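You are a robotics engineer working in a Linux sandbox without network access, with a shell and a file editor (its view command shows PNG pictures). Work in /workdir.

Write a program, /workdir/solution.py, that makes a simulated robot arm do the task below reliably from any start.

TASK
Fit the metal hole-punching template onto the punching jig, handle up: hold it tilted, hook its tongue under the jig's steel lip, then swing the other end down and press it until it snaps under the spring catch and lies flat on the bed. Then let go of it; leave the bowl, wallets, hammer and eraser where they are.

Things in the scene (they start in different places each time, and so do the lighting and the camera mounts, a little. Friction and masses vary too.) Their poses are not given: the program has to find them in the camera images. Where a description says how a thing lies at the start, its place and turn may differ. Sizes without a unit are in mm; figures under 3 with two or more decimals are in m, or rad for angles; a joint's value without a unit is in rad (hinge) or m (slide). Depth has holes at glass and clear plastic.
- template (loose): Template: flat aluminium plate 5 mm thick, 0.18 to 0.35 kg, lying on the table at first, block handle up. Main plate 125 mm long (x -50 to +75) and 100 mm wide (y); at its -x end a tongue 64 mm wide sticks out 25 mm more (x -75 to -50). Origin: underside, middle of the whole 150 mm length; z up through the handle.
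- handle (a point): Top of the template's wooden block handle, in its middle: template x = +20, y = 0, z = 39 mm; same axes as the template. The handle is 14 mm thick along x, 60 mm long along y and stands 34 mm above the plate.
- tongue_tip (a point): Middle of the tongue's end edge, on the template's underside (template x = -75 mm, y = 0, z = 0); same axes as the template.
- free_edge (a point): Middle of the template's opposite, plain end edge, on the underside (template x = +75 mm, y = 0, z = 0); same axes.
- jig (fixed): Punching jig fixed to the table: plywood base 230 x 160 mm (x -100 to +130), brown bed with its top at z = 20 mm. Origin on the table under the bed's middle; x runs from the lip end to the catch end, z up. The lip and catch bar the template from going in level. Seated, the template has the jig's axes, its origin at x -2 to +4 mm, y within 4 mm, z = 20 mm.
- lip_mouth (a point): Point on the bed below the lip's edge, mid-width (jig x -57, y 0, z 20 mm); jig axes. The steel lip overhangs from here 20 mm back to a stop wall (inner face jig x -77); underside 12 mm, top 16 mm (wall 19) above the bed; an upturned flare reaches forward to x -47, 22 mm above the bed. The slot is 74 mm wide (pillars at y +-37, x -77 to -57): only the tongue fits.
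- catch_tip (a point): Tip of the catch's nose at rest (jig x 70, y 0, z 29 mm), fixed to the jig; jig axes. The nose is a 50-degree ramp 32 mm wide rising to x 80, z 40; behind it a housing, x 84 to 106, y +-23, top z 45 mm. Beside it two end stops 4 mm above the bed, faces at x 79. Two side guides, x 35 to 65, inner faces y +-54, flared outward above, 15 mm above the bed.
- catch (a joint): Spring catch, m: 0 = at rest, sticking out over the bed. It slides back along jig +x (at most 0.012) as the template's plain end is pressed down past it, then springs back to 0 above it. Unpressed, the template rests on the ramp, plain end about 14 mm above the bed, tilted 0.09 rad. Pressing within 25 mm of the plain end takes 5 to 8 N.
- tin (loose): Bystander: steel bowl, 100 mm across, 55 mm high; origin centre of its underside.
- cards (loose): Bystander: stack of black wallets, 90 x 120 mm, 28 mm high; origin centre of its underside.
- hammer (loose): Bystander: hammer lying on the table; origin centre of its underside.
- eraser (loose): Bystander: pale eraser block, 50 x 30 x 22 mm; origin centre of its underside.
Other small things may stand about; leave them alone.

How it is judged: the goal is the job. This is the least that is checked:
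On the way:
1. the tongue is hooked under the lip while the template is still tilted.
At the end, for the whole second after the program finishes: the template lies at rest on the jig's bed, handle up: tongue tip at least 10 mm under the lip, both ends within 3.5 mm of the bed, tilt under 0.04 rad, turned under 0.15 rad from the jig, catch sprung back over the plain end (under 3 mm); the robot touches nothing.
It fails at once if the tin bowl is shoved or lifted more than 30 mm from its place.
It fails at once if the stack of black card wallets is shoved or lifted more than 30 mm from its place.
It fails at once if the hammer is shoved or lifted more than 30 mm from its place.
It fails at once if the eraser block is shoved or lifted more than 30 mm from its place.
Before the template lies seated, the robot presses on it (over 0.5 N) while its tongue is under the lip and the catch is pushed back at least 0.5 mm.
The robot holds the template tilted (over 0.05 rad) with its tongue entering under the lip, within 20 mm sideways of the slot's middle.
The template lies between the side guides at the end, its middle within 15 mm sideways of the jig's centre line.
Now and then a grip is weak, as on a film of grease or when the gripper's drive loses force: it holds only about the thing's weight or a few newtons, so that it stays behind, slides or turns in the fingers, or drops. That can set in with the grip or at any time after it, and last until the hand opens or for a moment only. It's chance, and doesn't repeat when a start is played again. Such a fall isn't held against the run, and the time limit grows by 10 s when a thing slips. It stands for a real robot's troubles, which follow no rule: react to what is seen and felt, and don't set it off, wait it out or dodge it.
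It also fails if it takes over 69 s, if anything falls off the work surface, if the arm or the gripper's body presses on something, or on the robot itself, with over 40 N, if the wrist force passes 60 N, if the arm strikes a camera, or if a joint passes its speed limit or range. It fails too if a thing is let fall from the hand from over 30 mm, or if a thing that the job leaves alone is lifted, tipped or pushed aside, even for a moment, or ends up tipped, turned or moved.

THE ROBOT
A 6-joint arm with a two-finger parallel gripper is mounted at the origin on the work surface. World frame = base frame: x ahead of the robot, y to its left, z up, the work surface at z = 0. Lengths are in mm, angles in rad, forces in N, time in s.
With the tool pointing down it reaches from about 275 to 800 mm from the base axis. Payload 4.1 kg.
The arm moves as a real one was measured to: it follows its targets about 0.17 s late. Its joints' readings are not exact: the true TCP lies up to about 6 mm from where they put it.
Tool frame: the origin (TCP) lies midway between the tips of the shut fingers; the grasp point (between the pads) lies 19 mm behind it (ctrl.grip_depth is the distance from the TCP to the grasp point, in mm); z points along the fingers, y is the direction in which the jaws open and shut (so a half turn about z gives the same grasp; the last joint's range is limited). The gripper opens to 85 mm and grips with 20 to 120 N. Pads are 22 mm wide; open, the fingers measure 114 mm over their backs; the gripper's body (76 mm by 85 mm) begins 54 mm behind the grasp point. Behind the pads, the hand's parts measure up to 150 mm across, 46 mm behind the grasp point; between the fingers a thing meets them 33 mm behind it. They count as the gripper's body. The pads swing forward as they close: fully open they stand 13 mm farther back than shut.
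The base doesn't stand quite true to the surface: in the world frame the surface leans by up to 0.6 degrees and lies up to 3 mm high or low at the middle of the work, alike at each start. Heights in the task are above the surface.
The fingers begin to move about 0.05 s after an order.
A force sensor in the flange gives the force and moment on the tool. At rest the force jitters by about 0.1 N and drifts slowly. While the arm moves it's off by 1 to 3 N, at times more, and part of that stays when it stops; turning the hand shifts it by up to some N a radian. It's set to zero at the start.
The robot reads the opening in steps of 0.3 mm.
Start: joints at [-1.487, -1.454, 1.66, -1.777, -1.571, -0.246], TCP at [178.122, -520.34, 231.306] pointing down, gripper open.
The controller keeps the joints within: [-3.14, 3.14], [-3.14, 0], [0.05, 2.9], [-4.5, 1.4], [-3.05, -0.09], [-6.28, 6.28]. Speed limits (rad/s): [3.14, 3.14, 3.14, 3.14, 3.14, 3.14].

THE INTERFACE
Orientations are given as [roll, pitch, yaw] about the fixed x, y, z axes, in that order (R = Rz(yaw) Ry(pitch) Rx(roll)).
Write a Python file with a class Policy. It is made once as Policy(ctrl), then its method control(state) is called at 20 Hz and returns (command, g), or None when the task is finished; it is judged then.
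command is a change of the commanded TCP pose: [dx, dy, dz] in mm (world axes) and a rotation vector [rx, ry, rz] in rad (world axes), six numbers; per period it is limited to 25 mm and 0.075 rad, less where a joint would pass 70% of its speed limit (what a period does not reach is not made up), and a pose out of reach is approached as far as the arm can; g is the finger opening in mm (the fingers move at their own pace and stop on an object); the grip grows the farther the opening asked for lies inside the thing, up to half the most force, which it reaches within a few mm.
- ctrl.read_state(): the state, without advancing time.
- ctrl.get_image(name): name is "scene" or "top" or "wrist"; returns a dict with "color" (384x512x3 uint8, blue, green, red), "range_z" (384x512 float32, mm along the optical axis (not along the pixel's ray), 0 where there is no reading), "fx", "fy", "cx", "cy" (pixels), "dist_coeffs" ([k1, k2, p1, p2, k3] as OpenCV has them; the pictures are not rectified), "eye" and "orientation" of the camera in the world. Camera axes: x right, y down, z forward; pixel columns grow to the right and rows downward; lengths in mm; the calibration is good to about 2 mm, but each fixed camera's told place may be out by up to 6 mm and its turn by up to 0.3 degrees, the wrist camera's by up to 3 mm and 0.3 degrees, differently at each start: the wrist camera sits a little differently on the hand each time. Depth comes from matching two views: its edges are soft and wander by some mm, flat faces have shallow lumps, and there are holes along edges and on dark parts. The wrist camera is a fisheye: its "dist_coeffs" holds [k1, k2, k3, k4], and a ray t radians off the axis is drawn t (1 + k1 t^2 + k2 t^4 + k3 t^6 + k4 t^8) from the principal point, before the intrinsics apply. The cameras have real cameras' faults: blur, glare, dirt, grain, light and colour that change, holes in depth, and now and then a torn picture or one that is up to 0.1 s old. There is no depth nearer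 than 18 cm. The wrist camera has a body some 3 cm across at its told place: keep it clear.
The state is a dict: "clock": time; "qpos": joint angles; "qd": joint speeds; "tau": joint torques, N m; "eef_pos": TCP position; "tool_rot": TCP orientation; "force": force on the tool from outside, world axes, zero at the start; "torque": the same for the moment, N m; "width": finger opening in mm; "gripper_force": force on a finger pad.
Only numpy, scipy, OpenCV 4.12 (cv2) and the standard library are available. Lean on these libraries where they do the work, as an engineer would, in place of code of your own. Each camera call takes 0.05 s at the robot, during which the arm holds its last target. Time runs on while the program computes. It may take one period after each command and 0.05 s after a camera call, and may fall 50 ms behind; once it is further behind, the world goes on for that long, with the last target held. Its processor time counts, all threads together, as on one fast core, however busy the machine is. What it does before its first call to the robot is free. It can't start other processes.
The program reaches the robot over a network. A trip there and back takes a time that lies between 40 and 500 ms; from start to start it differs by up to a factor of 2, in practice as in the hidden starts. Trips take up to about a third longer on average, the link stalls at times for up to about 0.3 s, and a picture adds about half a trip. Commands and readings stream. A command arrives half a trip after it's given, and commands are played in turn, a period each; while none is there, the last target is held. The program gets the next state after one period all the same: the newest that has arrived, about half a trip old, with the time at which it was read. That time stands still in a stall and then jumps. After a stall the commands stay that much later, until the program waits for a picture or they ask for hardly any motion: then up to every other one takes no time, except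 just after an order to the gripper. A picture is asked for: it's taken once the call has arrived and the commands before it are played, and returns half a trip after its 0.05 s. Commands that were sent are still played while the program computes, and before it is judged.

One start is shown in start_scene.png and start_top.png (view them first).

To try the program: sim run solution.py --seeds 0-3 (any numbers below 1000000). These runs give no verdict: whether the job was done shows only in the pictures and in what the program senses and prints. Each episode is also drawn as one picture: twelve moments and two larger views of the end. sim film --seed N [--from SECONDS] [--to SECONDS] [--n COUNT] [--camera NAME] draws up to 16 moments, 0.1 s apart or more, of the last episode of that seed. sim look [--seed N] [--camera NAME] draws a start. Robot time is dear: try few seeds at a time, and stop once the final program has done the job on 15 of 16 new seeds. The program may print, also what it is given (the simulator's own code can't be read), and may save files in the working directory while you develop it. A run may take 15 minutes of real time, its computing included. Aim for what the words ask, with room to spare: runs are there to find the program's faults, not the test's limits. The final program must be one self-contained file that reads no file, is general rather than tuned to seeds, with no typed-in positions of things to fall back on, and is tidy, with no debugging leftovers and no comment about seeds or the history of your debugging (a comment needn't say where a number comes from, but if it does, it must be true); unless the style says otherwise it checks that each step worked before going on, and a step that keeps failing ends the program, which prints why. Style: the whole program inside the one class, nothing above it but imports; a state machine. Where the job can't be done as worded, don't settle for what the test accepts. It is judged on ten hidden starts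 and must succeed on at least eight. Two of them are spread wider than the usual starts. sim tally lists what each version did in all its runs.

View /workdir/start_scene.png

View /workdir/start_top.png

```bash
cd /workdir; ls -la; sim --help; sim run --help; sim film --help; sim look --help; nproc; python3 -c "import scipy,sys;print(scipy.__version__,sys.version)"
```

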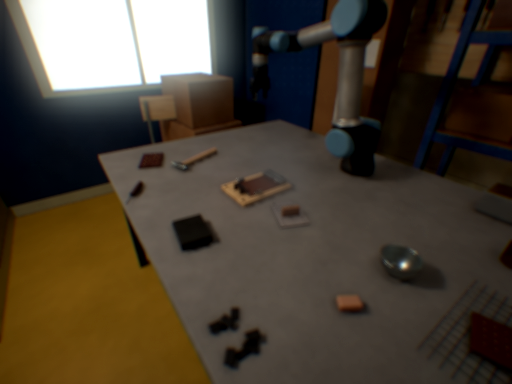

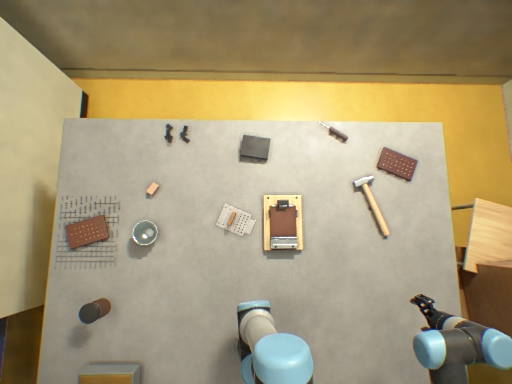

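```text
total 400
drwxr-xr-x  3 agent agent   4096 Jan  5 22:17 .
drwxr-xr-x 23 root  root    4096 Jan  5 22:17 ..
drwxr-xr-x  2 agent agent   4096 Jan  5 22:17 pics
-rw-r--r--  1 agent agent 169942 Jan  1  1970 start_scene.png
-rw-r--r--  1 agent agent 223209 Jan  1  1970 start_top.png
usage: sim [-h] {run,look,film,tally} ...

positional arguments:
  {run,look,film,tally}

options:
  -h, --help            show this help message and exit
usage: sim run [-h] [--seeds SEEDS] [--film] program

positional arguments:
  program

options:
  -h, --help     show this help message and exit
  --seeds SEEDS
  --film
usage: sim film [-h] [--seed SEED] [--from START] [--to STOP] [--n N]
                [--camera CAMERA]

options:
  -h, --help       show this help message and exit
  --seed SEED
  --from START
  --to STOP
  --n N
  --camera CAMERA
usage: sim look [-h] [--seed SEED] [--camera CAMERA]

options:
  -h, --help       show this help message and exit
  --seed SEED
  --camera CAMERA
4
1.16.1 3.13.15 (main, Aug  5 2026, 12:25:43) [GCC 15.3.0]
```

```bash
cd /workdir; for s in 1 2 3 4 5 6 7 8; do sim look --seed $s --camera top; done; sim look --seed 1 --camera wrist; ls pics; sim tally
```

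```text
picture: /workdir/pics/look_1.png
picture: /workdir/pics/look_2.png
picture: /workdir/pics/look_3.png
picture: /workdir/pics/look_4.png
picture: /workdir/pics/look_5.png
picture: /workdir/pics/look_6.png
picture: /workdir/pics/look_7.png
picture: /workdir/pics/look_8.png
picture: /workdir/pics/look_9.png
look_1.png
look_2.png
look_3.png
look_4.png
look_5.png
look_6.png
look_7.png
look_8.png
look_9.png
no runs yet
```

```bash
cd /workdir; python3 -c "
import cv2,numpy as np
I=[cv2.imread(f'pics/look_{i}.png') for i in range(1,10)]
print([i.shape for i in I])
cv2.imwrite('m.png',np.vstack([np.hstack(I[i*3:i*3+3]) for i in range(3)]))"
```

View /workdir/m.png

```text
[(384, 512, 3), (384, 512, 3), (384, 512, 3), (384, 512, 3), (384, 512, 3), (384, 512, 3), (384, 512, 3), (384, 512, 3), (384, 512, 3)]
```

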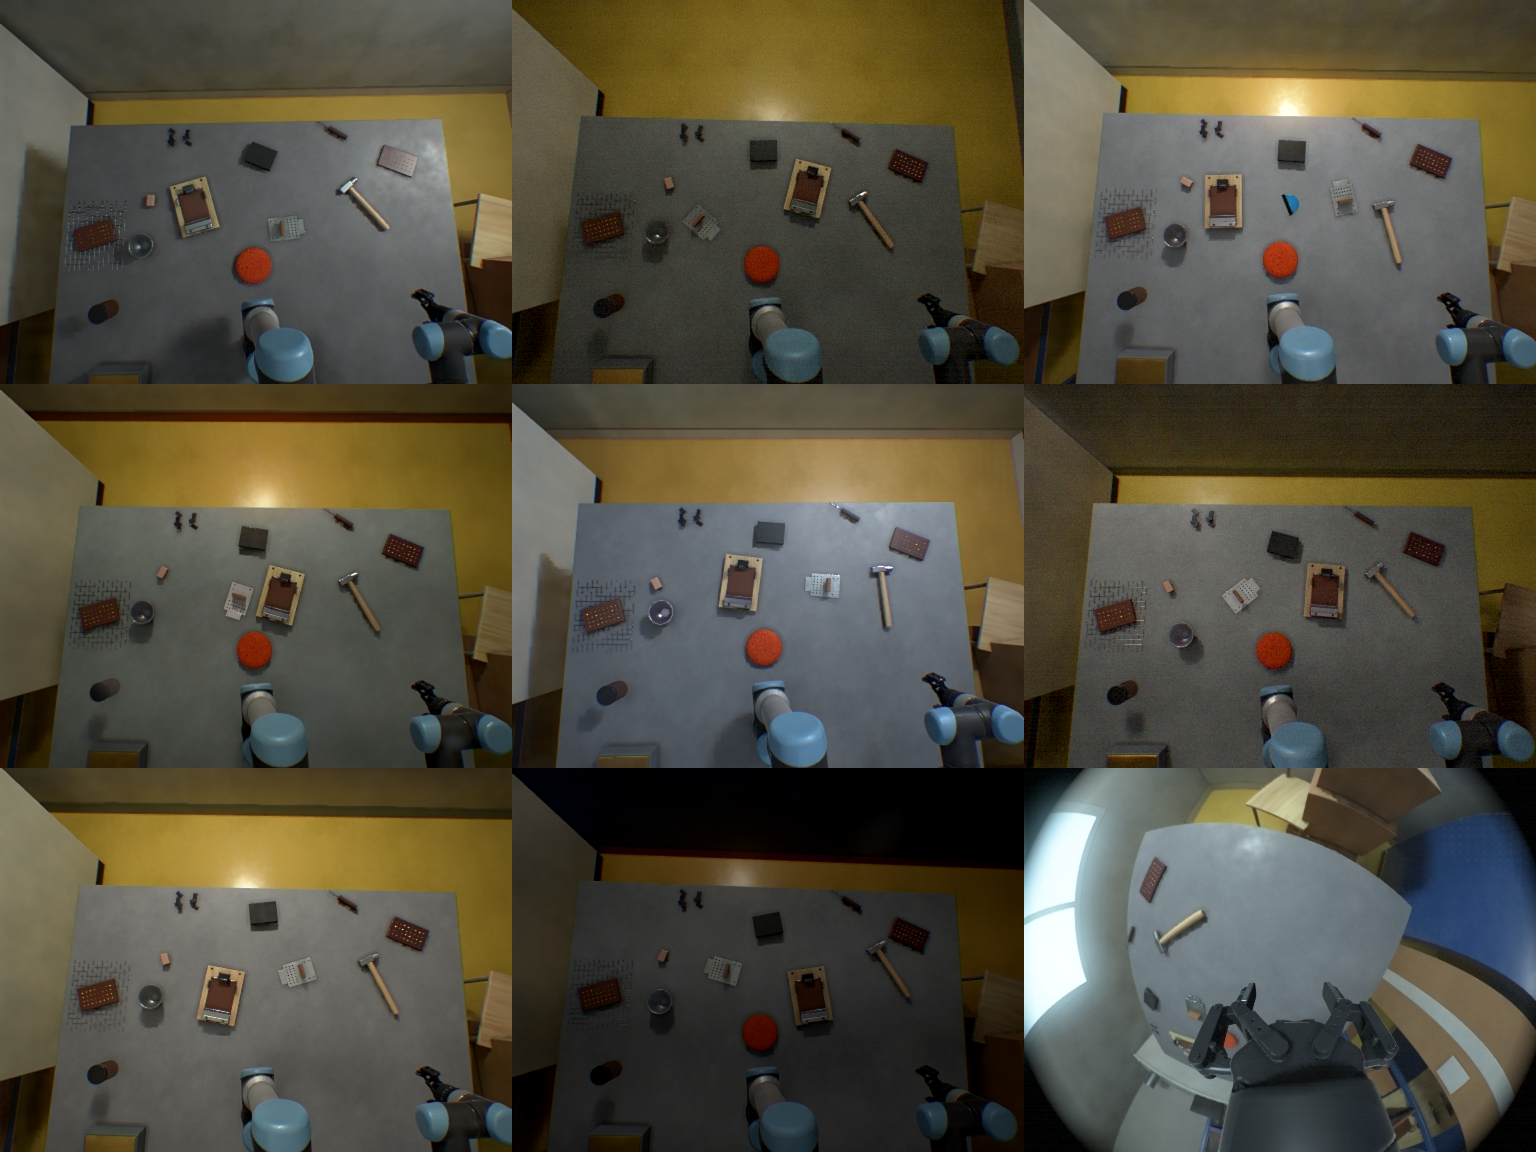

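```bash
cd /workdir; mkdir -p data; cat > probe.py <<'E'
import numpy as np, pickle, time, os
from scipy.spatial.transform import Rotation as Ro
class Policy:
    def __init__(s,c):
        s.c=c; s.g=s.run(); s.D=[]
    def control(s,st):
        s.st=st
        return next(s.g,None)
    def run(s):
        for n in ['top','top','top','scene','wrist']:
            im=s.c.get_image(n); st=s.c.read_state(); s.D.append((n,im,st))
            print(n,{k:v for k,v in im.items() if k not in('color','range_z')},st['clock'])
        print(st, s.c.grip_depth)
        pickle.dump(s.D,open('data/p0_%d.pkl'%int(abs(s.D[0][1]['eye'][0]*1000)),'wb'))
        yield np.zeros(6),85
E
sim run probe.py --seeds 0-3; ls data pics
```

```text
seed 0: ran (2.51 s)
  peaks (forces smoothed over 0.04 s; joint_speed as a share of its limit): {'wrist_N': 0.02, 'joint_speed': 0.0}
  printed:
    top {'fx': 279.648, 'fy': 279.648, 'cx': 255.64933333333332, 'cy': 197.2493333333333, 'dist_coeffs': array([0., 0., 0., 0., 0.]), 'eye': array([ 427.58333801,    9.38237035, 1187.80851257]), 'orientation': array([-2.99894754e+00, -2.07921826e-03, -1.57811089e+00])} 0.15
    top {'fx': 279.648, 'fy': 279.648, 'cx': 255.64933333333332, 'cy': 197.2493333333333, 'dist_coeffs': array([0., 0., 0., 0., 0.]), 'eye': array([ 427.58333801,    9.38237035, 1187.80851257]), 'orientation': array([-2.99894754e+00, -2.07921826e-03, -1.57811089e+00])} 0.3667
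    top {'fx': 279.648, 'fy': 279.648, 'cx': 255.64933333333332, 'cy': 197.2493333333333, 'dist_coeffs': array([0., 0., 0., 0., 0.]), 'eye': array([ 427.58333801,    9.38237035, 1187.80851257]), 'orientation': array([-2.99894754e+00, -2.07921826e-03, -1.57811089e+00])} 0.5917
    scene {'fx': 263.6088888888889, 'fy': 263.6088888888889, 'cx': 255.5, 'cy': 191.5, 'dist_coeffs': array([-0.0091,  0.0116,  0.    ,  0.    ,  0.    ]), 'eye': array([1013.78194617,  638.81434249,  548.71531891]), 'orientation': array([-2.15427678, -0.01105867,  2.53178927])} 0.8083
    wrist {'fx': 122.0, 'fy': 121.75999999999999, 'cx': 256.3, 'cy': 189.62, 'dist_coeffs': array([ 0.1013, -0.0175,  0.    ,  0.    ]), 'eye': array([ 218.16066012, -595.78115602,  373.56563767]), 'orientation': array([ 2.81019195e+00, -2.01596109e-04, -2.81118137e+00])} 1.0333
    {'clock': 1.0333, 'qpos': array([-1.4871  , -1.4535  ,  1.659996, -1.777296, -1.5708  , -0.246096]), 'qd': array([ 1.77829841e-04, -9.54438537e-05, -9.14462898e-05,  5.63933860e-04,
            3.03885565e-04, -7.23879265e-04]), 'tau': array([ 1.21389461e-01, -2.81027610e+01, -2.26689919e+01, -2.53048638e+00,
            1.95778817e-02,  4.44781852e-03]), 'eef_pos': array([ 178.12227008, -520.34047628,  231.307662  ]), 'tool_rot': array([ 3.14158820e+00, -2.66767054e-06, -1.24100400e+00]), 'force': array([0.08047873, 0.0073913 , 0.11268048]), 'torque': array([ 0.0031813 , -0.0020118 ,  0.01706509]), 'gripper_force': 0.0, 'width': 85.488} 18.700000000000003
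seed 1: ran (2.16 s)
  peaks (forces smoothed over 0.04 s; joint_speed as a share of its limit): {'wrist_N': 0.02, 'joint_speed': 0.0}
  printed:
    top {'fx': 279.648, 'fy': 279.648, 'cx': 255.64933333333332, 'cy': 197.2493333333333, 'dist_coeffs': array([0., 0., 0., 0., 0.]), 'eye': array([ 409.25992167,   19.64068854, 1209.57851398]), 'orientation': array([-2.99110235e+00,  2.43134733e-03, -1.59110252e+00])} 0.1167
    top {'fx': 279.648, 'fy': 279.648, 'cx': 255.64933333333332, 'cy': 197.2493333333333, 'dist_coeffs': array([0., 0., 0., 0., 0.]), 'eye': array([ 409.25992167,   19.64068854, 1209.57851398]), 'orientation': array([-2.99110235e+00,  2.43134733e-03, -1.59110252e+00])} 0.2833
    top {'fx': 279.648, 'fy': 279.648, 'cx': 255.64933333333332, 'cy': 197.2493333333333, 'dist_coeffs': array([0., 0., 0., 0., 0.]), 'eye': array([ 409.25992167,   19.64068854, 1209.57851398]), 'orientation': array([-2.99110235e+00,  2.43134733e-03, -1.59110252e+00])} 0.4333
    scene {'fx': 263.6088888888889, 'fy': 263.6088888888889, 'cx': 255.5, 'cy': 191.5, 'dist_coeffs': array([-0.0091,  0.0116,  0.    ,  0.    ,  0.    ]), 'eye': array([1016.86278515,  615.1365751 ,  511.89382221]), 'orientation': array([-2.13646854, -0.00856543,  2.50514526])} 0.5833
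    wrist {'fx': 122.0, 'fy': 121.75999999999999, 'cx': 256.3, 'cy': 189.62, 'dist_coeffs': array([ 0.1013, -0.0175,  0.    ,  0.    ]), 'eye': array([ 218.16156259, -595.78100079,  373.56633886]), 'orientation': array([ 2.81019195e+00, -2.01621565e-04, -2.81118104e+00])} 0.7417
    {'clock': 0.7417, 'qpos': array([-1.4871  , -1.4535  ,  1.659996, -1.777296, -1.5708  , -0.246096]), 'qd': array([ 5.67183365e-04, -2.32676335e-04,  1.03783803e-03, -4.69054903e-05,
            1.06327581e-05, -3.27164036e-04]), 'tau': array([ 7.08835035e-02, -2.81294503e+01, -2.26602369e+01, -2.51227612e+00,
           -2.19781364e-02,  4.93413274e-02]), 'eef_pos': array([ 178.12227008, -520.34047628,  231.307662  ]), 'tool_rot': array([ 3.14158820e+00, -2.66767054e-06, -1.24100400e+00]), 'force': array([ 0.03352542, -0.20729041,  0.25977493]), 'torque': array([-0.00019833,  0.00741446, -0.00378379]), 'gripper_force': 0.0, 'width': 85.488} 18.700000000000003
seed 2: ran (2.36 s)
  peaks (forces smoothed over 0.04 s; joint_speed as a share of its limit): {'wrist_N': 0.02, 'joint_speed': 0.0}
  printed:
    top {'fx': 279.648, 'fy': 279.648, 'cx': 255.64933333333332, 'cy': 197.2493333333333, 'dist_coeffs': array([0., 0., 0., 0., 0.]), 'eye': array([ 420.54924436,   36.11660129, 1216.41713966]), 'orientation': array([-2.99580091, -0.02728217, -1.55866101])} 0.225
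    top {'fx': 279.648, 'fy': 279.648, 'cx': 255.64933333333332, 'cy': 197.2493333333333, 'dist_coeffs': array([0., 0., 0., 0., 0.]), 'eye': array([ 420.54924436,   36.11660129, 1216.41713966]), 'orientation': array([-2.99580091, -0.02728217, -1.55866101])} 0.3917
    top {'fx': 279.648, 'fy': 279.648, 'cx': 255.64933333333332, 'cy': 197.2493333333333, 'dist_coeffs': array([0., 0., 0., 0., 0.]), 'eye': array([ 420.54924436,   36.11660129, 1216.41713966]), 'orientation': array([-2.99580091, -0.02728217, -1.55866101])} 0.5667
    scene {'fx': 263.6088888888889, 'fy': 263.6088888888889, 'cx': 255.5, 'cy': 191.5, 'dist_coeffs': array([-0.0091,  0.0116,  0.    ,  0.    ,  0.    ]), 'eye': array([1032.44171478,  646.3551836 ,  533.50044104]), 'orientation': array([-2.13405665,  0.01912754,  2.52319766])} 0.7417
    wrist {'fx': 122.0, 'fy': 121.75999999999999, 'cx': 256.3, 'cy': 189.62, 'dist_coeffs': array([ 0.1013, -0.0175,  0.    ,  0.    ]), 'eye': array([ 218.16446329, -595.77886646,  373.5660648 ]), 'orientation': array([ 2.81019177e+00, -2.01511427e-04, -2.81118128e+00])} 0.9167
    {'clock': 0.9167, 'qpos': array([-1.4871  , -1.4535  ,  1.659996, -1.777296, -1.5708  , -0.246096]), 'qd': array([-2.01044443e-04,  2.50985790e-04,  4.43722505e-04,  1.04579037e-03,
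            1.70923373e-04, -1.91450785e-05]), 'tau': array([ 1.03181232e-01, -2.81196594e+01, -2.26567622e+01, -2.47882475e+00,
           -2.81789773e-02, -6.78957533e-03]), 'eef_pos': array([ 178.12227008, -520.34047628,  231.307662  ]), 'tool_rot': array([ 3.14158820e+00, -2.66767054e-06, -1.24100400e+00]), 'force': array([-0.07536492, -0.49924891, -0.16381496]), 'torque': array([-0.00354009,  0.00241945,  0.00436078]), 'gripper_force': 0.0, 'width': 85.488} 18.700000000000003
seed 3: ran (2.33 s)
  peaks (forces smoothed over 0.04 s; joint_speed as a share of its limit): {'wrist_N': 0.02, 'joint_speed': 0.0}
  printed:
    top {'fx': 279.648, 'fy': 279.648, 'cx': 255.64933333333332, 'cy': 197.2493333333333, 'dist_coeffs': array([0., 0., 0., 0., 0.]), 'eye': array([ 434.62607447,   20.11754991, 1215.062444  ]), 'orientation': array([-3.02488823,  0.00727368, -1.54754779])} 0.1417
    top {'fx': 279.648, 'fy': 279.648, 'cx': 255.64933333333332, 'cy': 197.2493333333333, 'dist_coeffs': array([0., 0., 0., 0., 0.]), 'eye': array([ 434.62607447,   20.11754991, 1215.062444  ]), 'orientation': array([-3.02488823,  0.00727368, -1.54754779])} 0.3333
    top {'fx': 279.648, 'fy': 279.648, 'cx': 255.64933333333332, 'cy': 197.2493333333333, 'dist_coeffs': array([0., 0., 0., 0., 0.]), 'eye': array([ 434.62607447,   20.11754991, 1215.062444  ]), 'orientation': array([-3.02488823,  0.00727368, -1.54754779])} 0.5167
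    scene {'fx': 263.6088888888889, 'fy': 263.6088888888889, 'cx': 255.5, 'cy': 191.5, 'dist_coeffs': array([-0.0091,  0.0116,  0.    ,  0.    ,  0.    ]), 'eye': array([1032.27140589,  629.5278736 ,  535.7005019 ]), 'orientation': array([-2.14396841,  0.00458298,  2.51963245])} 0.6917
    wrist {'fx': 122.0, 'fy': 121.75999999999999, 'cx': 256.3, 'cy': 189.62, 'dist_coeffs': array([ 0.1013, -0.0175,  0.    ,  0.    ]), 'eye': array([ 218.16196351, -595.78065026,  373.56626291]), 'orientation': array([ 2.81019193e+00, -2.01586522e-04, -2.81118131e+00])} 0.8833
    {'clock': 0.8833, 'qpos': array([-1.4871  , -1.4535  ,  1.659996, -1.777308, -1.5708  , -0.246096]), 'qd': array([-5.48306237e-05, -2.26024460e-05, -1.20157541e-04, -3.69141500e-04,
            4.51739188e-05, -3.92236130e-04]), 'tau': array([ 1.32986980e-01, -2.81298642e+01, -2.26559231e+01, -2.51770715e+00,
            6.46681078e-03, -1.22445314e-02]), 'eef_pos': array([ 178.12254435, -520.34374558,  231.30886203]), 'tool_rot': array([ 3.14158527e+00, -1.43061213e-05, -1.24100400e+00]), 'force': array([-0.20688945, -0.0262882 , -0.16071049]), 'torque': array([-0.02100668, -0.00651805,  0.00133196]), 'gripper_force': 0.0, 'width': 85.488} 18.700000000000003
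seed 0 drawn, picture: /workdir/pics/film_4_0.png
seed 1 drawn, picture: /workdir/pics/film_4_1.png
seed 2 drawn, picture: /workdir/pics/film_4_2.png
seed 3 drawn, picture: /workdir/pics/film_4_3.png
4 run
data:
p0_409259.pkl
p0_420549.pkl
p0_427583.pkl
p0_434626.pkl

pics:
film_4_0.png
film_4_1.png
film_4_2.png
film_4_3.png
look_1.png
look_2.png
look_3.png
look_4.png
look_5.png
look_6.png
look_7.png
look_8.png
look_9.png
```

```bash
cd /workdir; cat > a.py <<'E'
import pickle,glob,cv2,numpy as np
from scipy.spatial.transform import Rotation as Ro
np.set_printoptions(precision=3,suppress=True)
rows=[]
for f in sorted(glob.glob('data/p0*')):
    D=pickle.load(open(f,'rb'))
    n,im,st=D[4]
    Rt=Ro.from_euler('xyz',st['tool_rot']).as_matrix();Rc=Ro.from_euler('xyz',im['orientation']).as_matrix()
    print(Rt.T@(im['eye']-st['eef_pos']),Rt.T@Rc)
    im=D[0][1]
    v,u=np.mgrid[:384,:512];z=im['range_z']
    P=np.dstack([(u-im['cx'])/im['fx']*z,(v-im['cy'])/im['fy']*z,z])@Ro.from_euler('xyz',im['orientation']).as_matrix().T+im['eye']
    h=cv2.applyColorMap(np.clip((P[...,2]+15)*4,0,255).astype('u1'),cv2.COLORMAP_JET);h[z==0]=0
    rows.append(cv2.resize(np.hstack([im['color'][150:270,130:390],h[150:270,130:390]]),None,fx=3,fy=3,interpolation=cv2.INTER_CUBIC))
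cv2.imwrite('m.png',np.vstack(rows))
E
python3 a.py
```

View /workdir/m.png

```text
[  84.342  -13.45  -142.259] [[ 0.001 -0.946 -0.325]
 [ 1.     0.001  0.   ]
 [-0.    -0.325  0.946]]
[  84.341  -13.453 -142.258] [[ 0.001 -0.946 -0.325]
 [ 1.     0.001  0.   ]
 [-0.    -0.325  0.946]]
[  84.342  -13.449 -142.258] [[ 0.001 -0.946 -0.325]
 [ 1.     0.001  0.   ]
 [-0.    -0.325  0.946]]
[  84.34   -13.451 -142.256] [[ 0.001 -0.946 -0.325]
 [ 1.     0.001  0.   ]
 [-0.    -0.325  0.946]]
```

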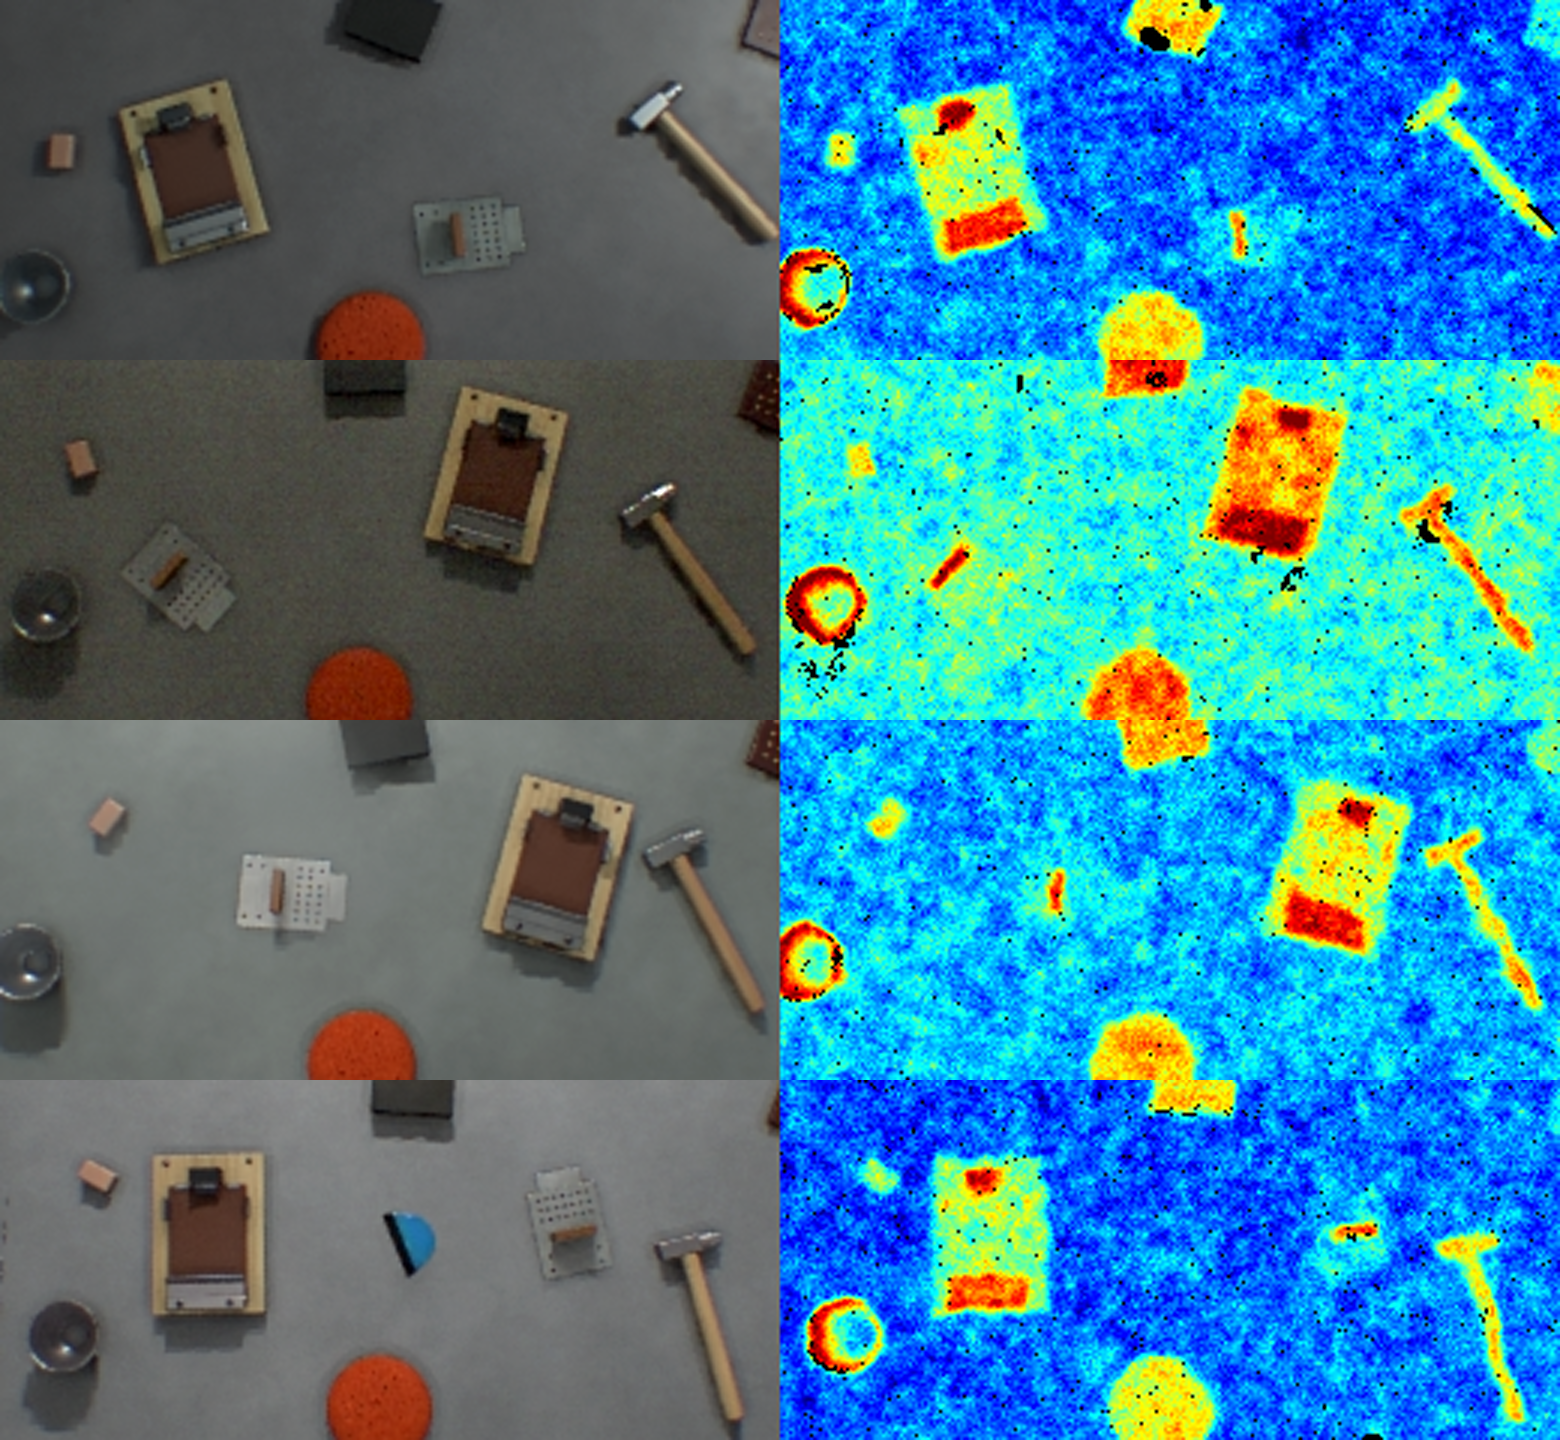

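```bash
cd /workdir; cat > probe.py <<'E'
import numpy as np, pickle, time, os, cv2
from scipy.spatial.transform import Rotation as Ro
def coarse(ims):
    im=ims[0]; R=Ro.from_euler('xyz',im['orientation']).as_matrix()
    Z=np.array([i['range_z'] for i in ims]); z=Z.sum(0)/np.maximum((Z>0).sum(0),1)
    v,u=np.mgrid[:384,:512]
    P=np.dstack([(u-im['cx'])/im['fx']*z,(v-im['cy'])/im['fy']*z,z])@R.T+im['eye']
    m=(z>0)&(P[...,0]>280)&(P[...,0]<800)&(abs(P[...,1])<480)
    Q=P[m];k=abs(Q[:,2]-np.median(Q[:,2]))<12
    A=np.c_[Q[:,:2],np.ones(len(Q))]
    for _ in range(3):
        c=np.linalg.lstsq(A[k],Q[k,2],rcond=None)[0];k=abs(A@c-Q[:,2])<6
    h=(P[...,2]-P[...,:2]@c[:2]-c[2]).astype('f4')
    h=np.where(z>0,h,cv2.blur(h*(z>0),(7,7))/np.maximum(cv2.blur((z>0).astype('f4'),(7,7)),.01))
    X,Y=np.meshgrid(np.arange(200,900,3.),np.arange(-550,550,3.))
    p=(np.dstack([X,Y,X*0+25])-im['eye'])@R
    H=cv2.remap(h,(p[...,0]/p[...,2]*im['fx']+im['cx']).astype('f4'),(p[...,1]/p[...,2]*im['fy']+im['cy']).astype('f4'),1).clip(-10,60)
    out=[]
    for boxes,r in (([(-115,145,95,0),(-100,130,80,17),(-80,80,55,20),(-90,-47,55,37),(75,106,23,45)],58),([(-45,45,50,5),(-7,7,30,35)],25)):
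        best=(1e18,)
        gx,gy=np.meshgrid(np.arange(-r,r+1)*3.,np.arange(-r,r+1)*3.)
        for a in np.arange(-np.pi,np.pi,.1):
            x=gx*np.cos(a)+gy*np.sin(a);y=-gx*np.sin(a)+gy*np.cos(a)
            T=np.zeros(x.shape,'f4')
            for x0,x1,w,t in boxes:T[(x>x0)&(x<x1)&(abs(y)<w)]=t
            T=cv2.GaussianBlur(T,(0,0),1)
            s=cv2.matchTemplate(H,T,cv2.TM_SQDIFF);mn,_,l,_=cv2.minMaxLoc(s)
            if mn<best[0]:best=(mn,200+(l[0]+r)*3,-550+(l[1]+r)*3,a)
        out.append(best[1:])
    print(c,out)
    return out
class Policy:
    def __init__(s,c):
        s.c=c; s.gen=s.run(); s.D=[]; s.g=85
    def control(s,st):
        s.st=st
        return next(s.gen,None)
    def move(s,p,yaw):
        p=np.array(p,float);d=p-s.p;a=yaw-s.yaw
        n=int(max(np.linalg.norm(d)/13,abs(a)/.04,8))
        t=np.diff((1-np.cos(np.linspace(0,np.pi,n+1)))/2)
        for k in t: yield np.r_[d*k,0,0,a*k],s.g
        s.p=p;s.yaw=yaw
        for i in range(10):
            yield np.zeros(6),s.g
        print(round(s.st['clock'],2),(s.st['eef_pos']-p).round(2),s.st['force'].round(2),s.st['width'])
    def snap(s,n,tag):
        im=s.c.get_image(n); s.D.append((tag,im,s.c.read_state())); return im
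    def run(s):
        s.p=s.st['eef_pos'].copy();s.yaw=s.st['tool_rot'][2]
        J,T=coarse([s.snap('top','top') for i in range(3)])
        y=(T[2]+np.pi)%np.pi-np.pi/2
        for o,z,yy in((T,130,y),(T,60,y),(T,60,y+np.pi),(J,130,J[2]+np.pi/2),(J,70,J[2]+np.pi/2),(J,70,J[2]),(J,70,J[2]-np.pi/2)):
            if z==130 and o is J: yield from s.move([*s.p[:2],130],s.yaw)
            yield from s.move([o[0]-60*np.cos(yy),o[1]-60*np.sin(yy),z],yy)
            s.snap('wrist','T' if o is T else 'J')
        pickle.dump((s.D,J,T),open('data/p1_%d.pkl'%int(abs(s.D[0][1]['eye'][0]*1000)),'wb'))
E
python3 -c "
import probe,pickle,glob,time
for f in sorted(glob.glob('data/p0*')):
    D=pickle.load(open(f,'rb'));t=time.process_time();probe.coarse([d[1] for d in D[:3]]);print(time.process_time()-t)
"
```

```text
[-0.00510432  0.00338903  2.72792515] [(542, 281, np.float64(0.2584073464102099)), (455, -91, np.float64(-1.4415926535897916))]
0.19238835999999992
[-1.88089459e-03  5.21011797e-04  1.22325541e+01] [(626, -163, np.float64(-0.24159265358979054)), (500, 299, np.float64(0.9584073464102101))]
0.14612317000000008
[-3.30237585e-03  1.44459557e-03  6.17458026e+00] [(575, -241, np.float64(-0.34159265358979063)), (557, 149, np.float64(-1.7415926535897919))]
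0.14877392
[-0.00308267 -0.00395579  1.33913028] [(539, 272, np.float64(0.058407346410209726)), (566, -247, np.float64(-2.941592653589793))]
0.1399897699999999
```

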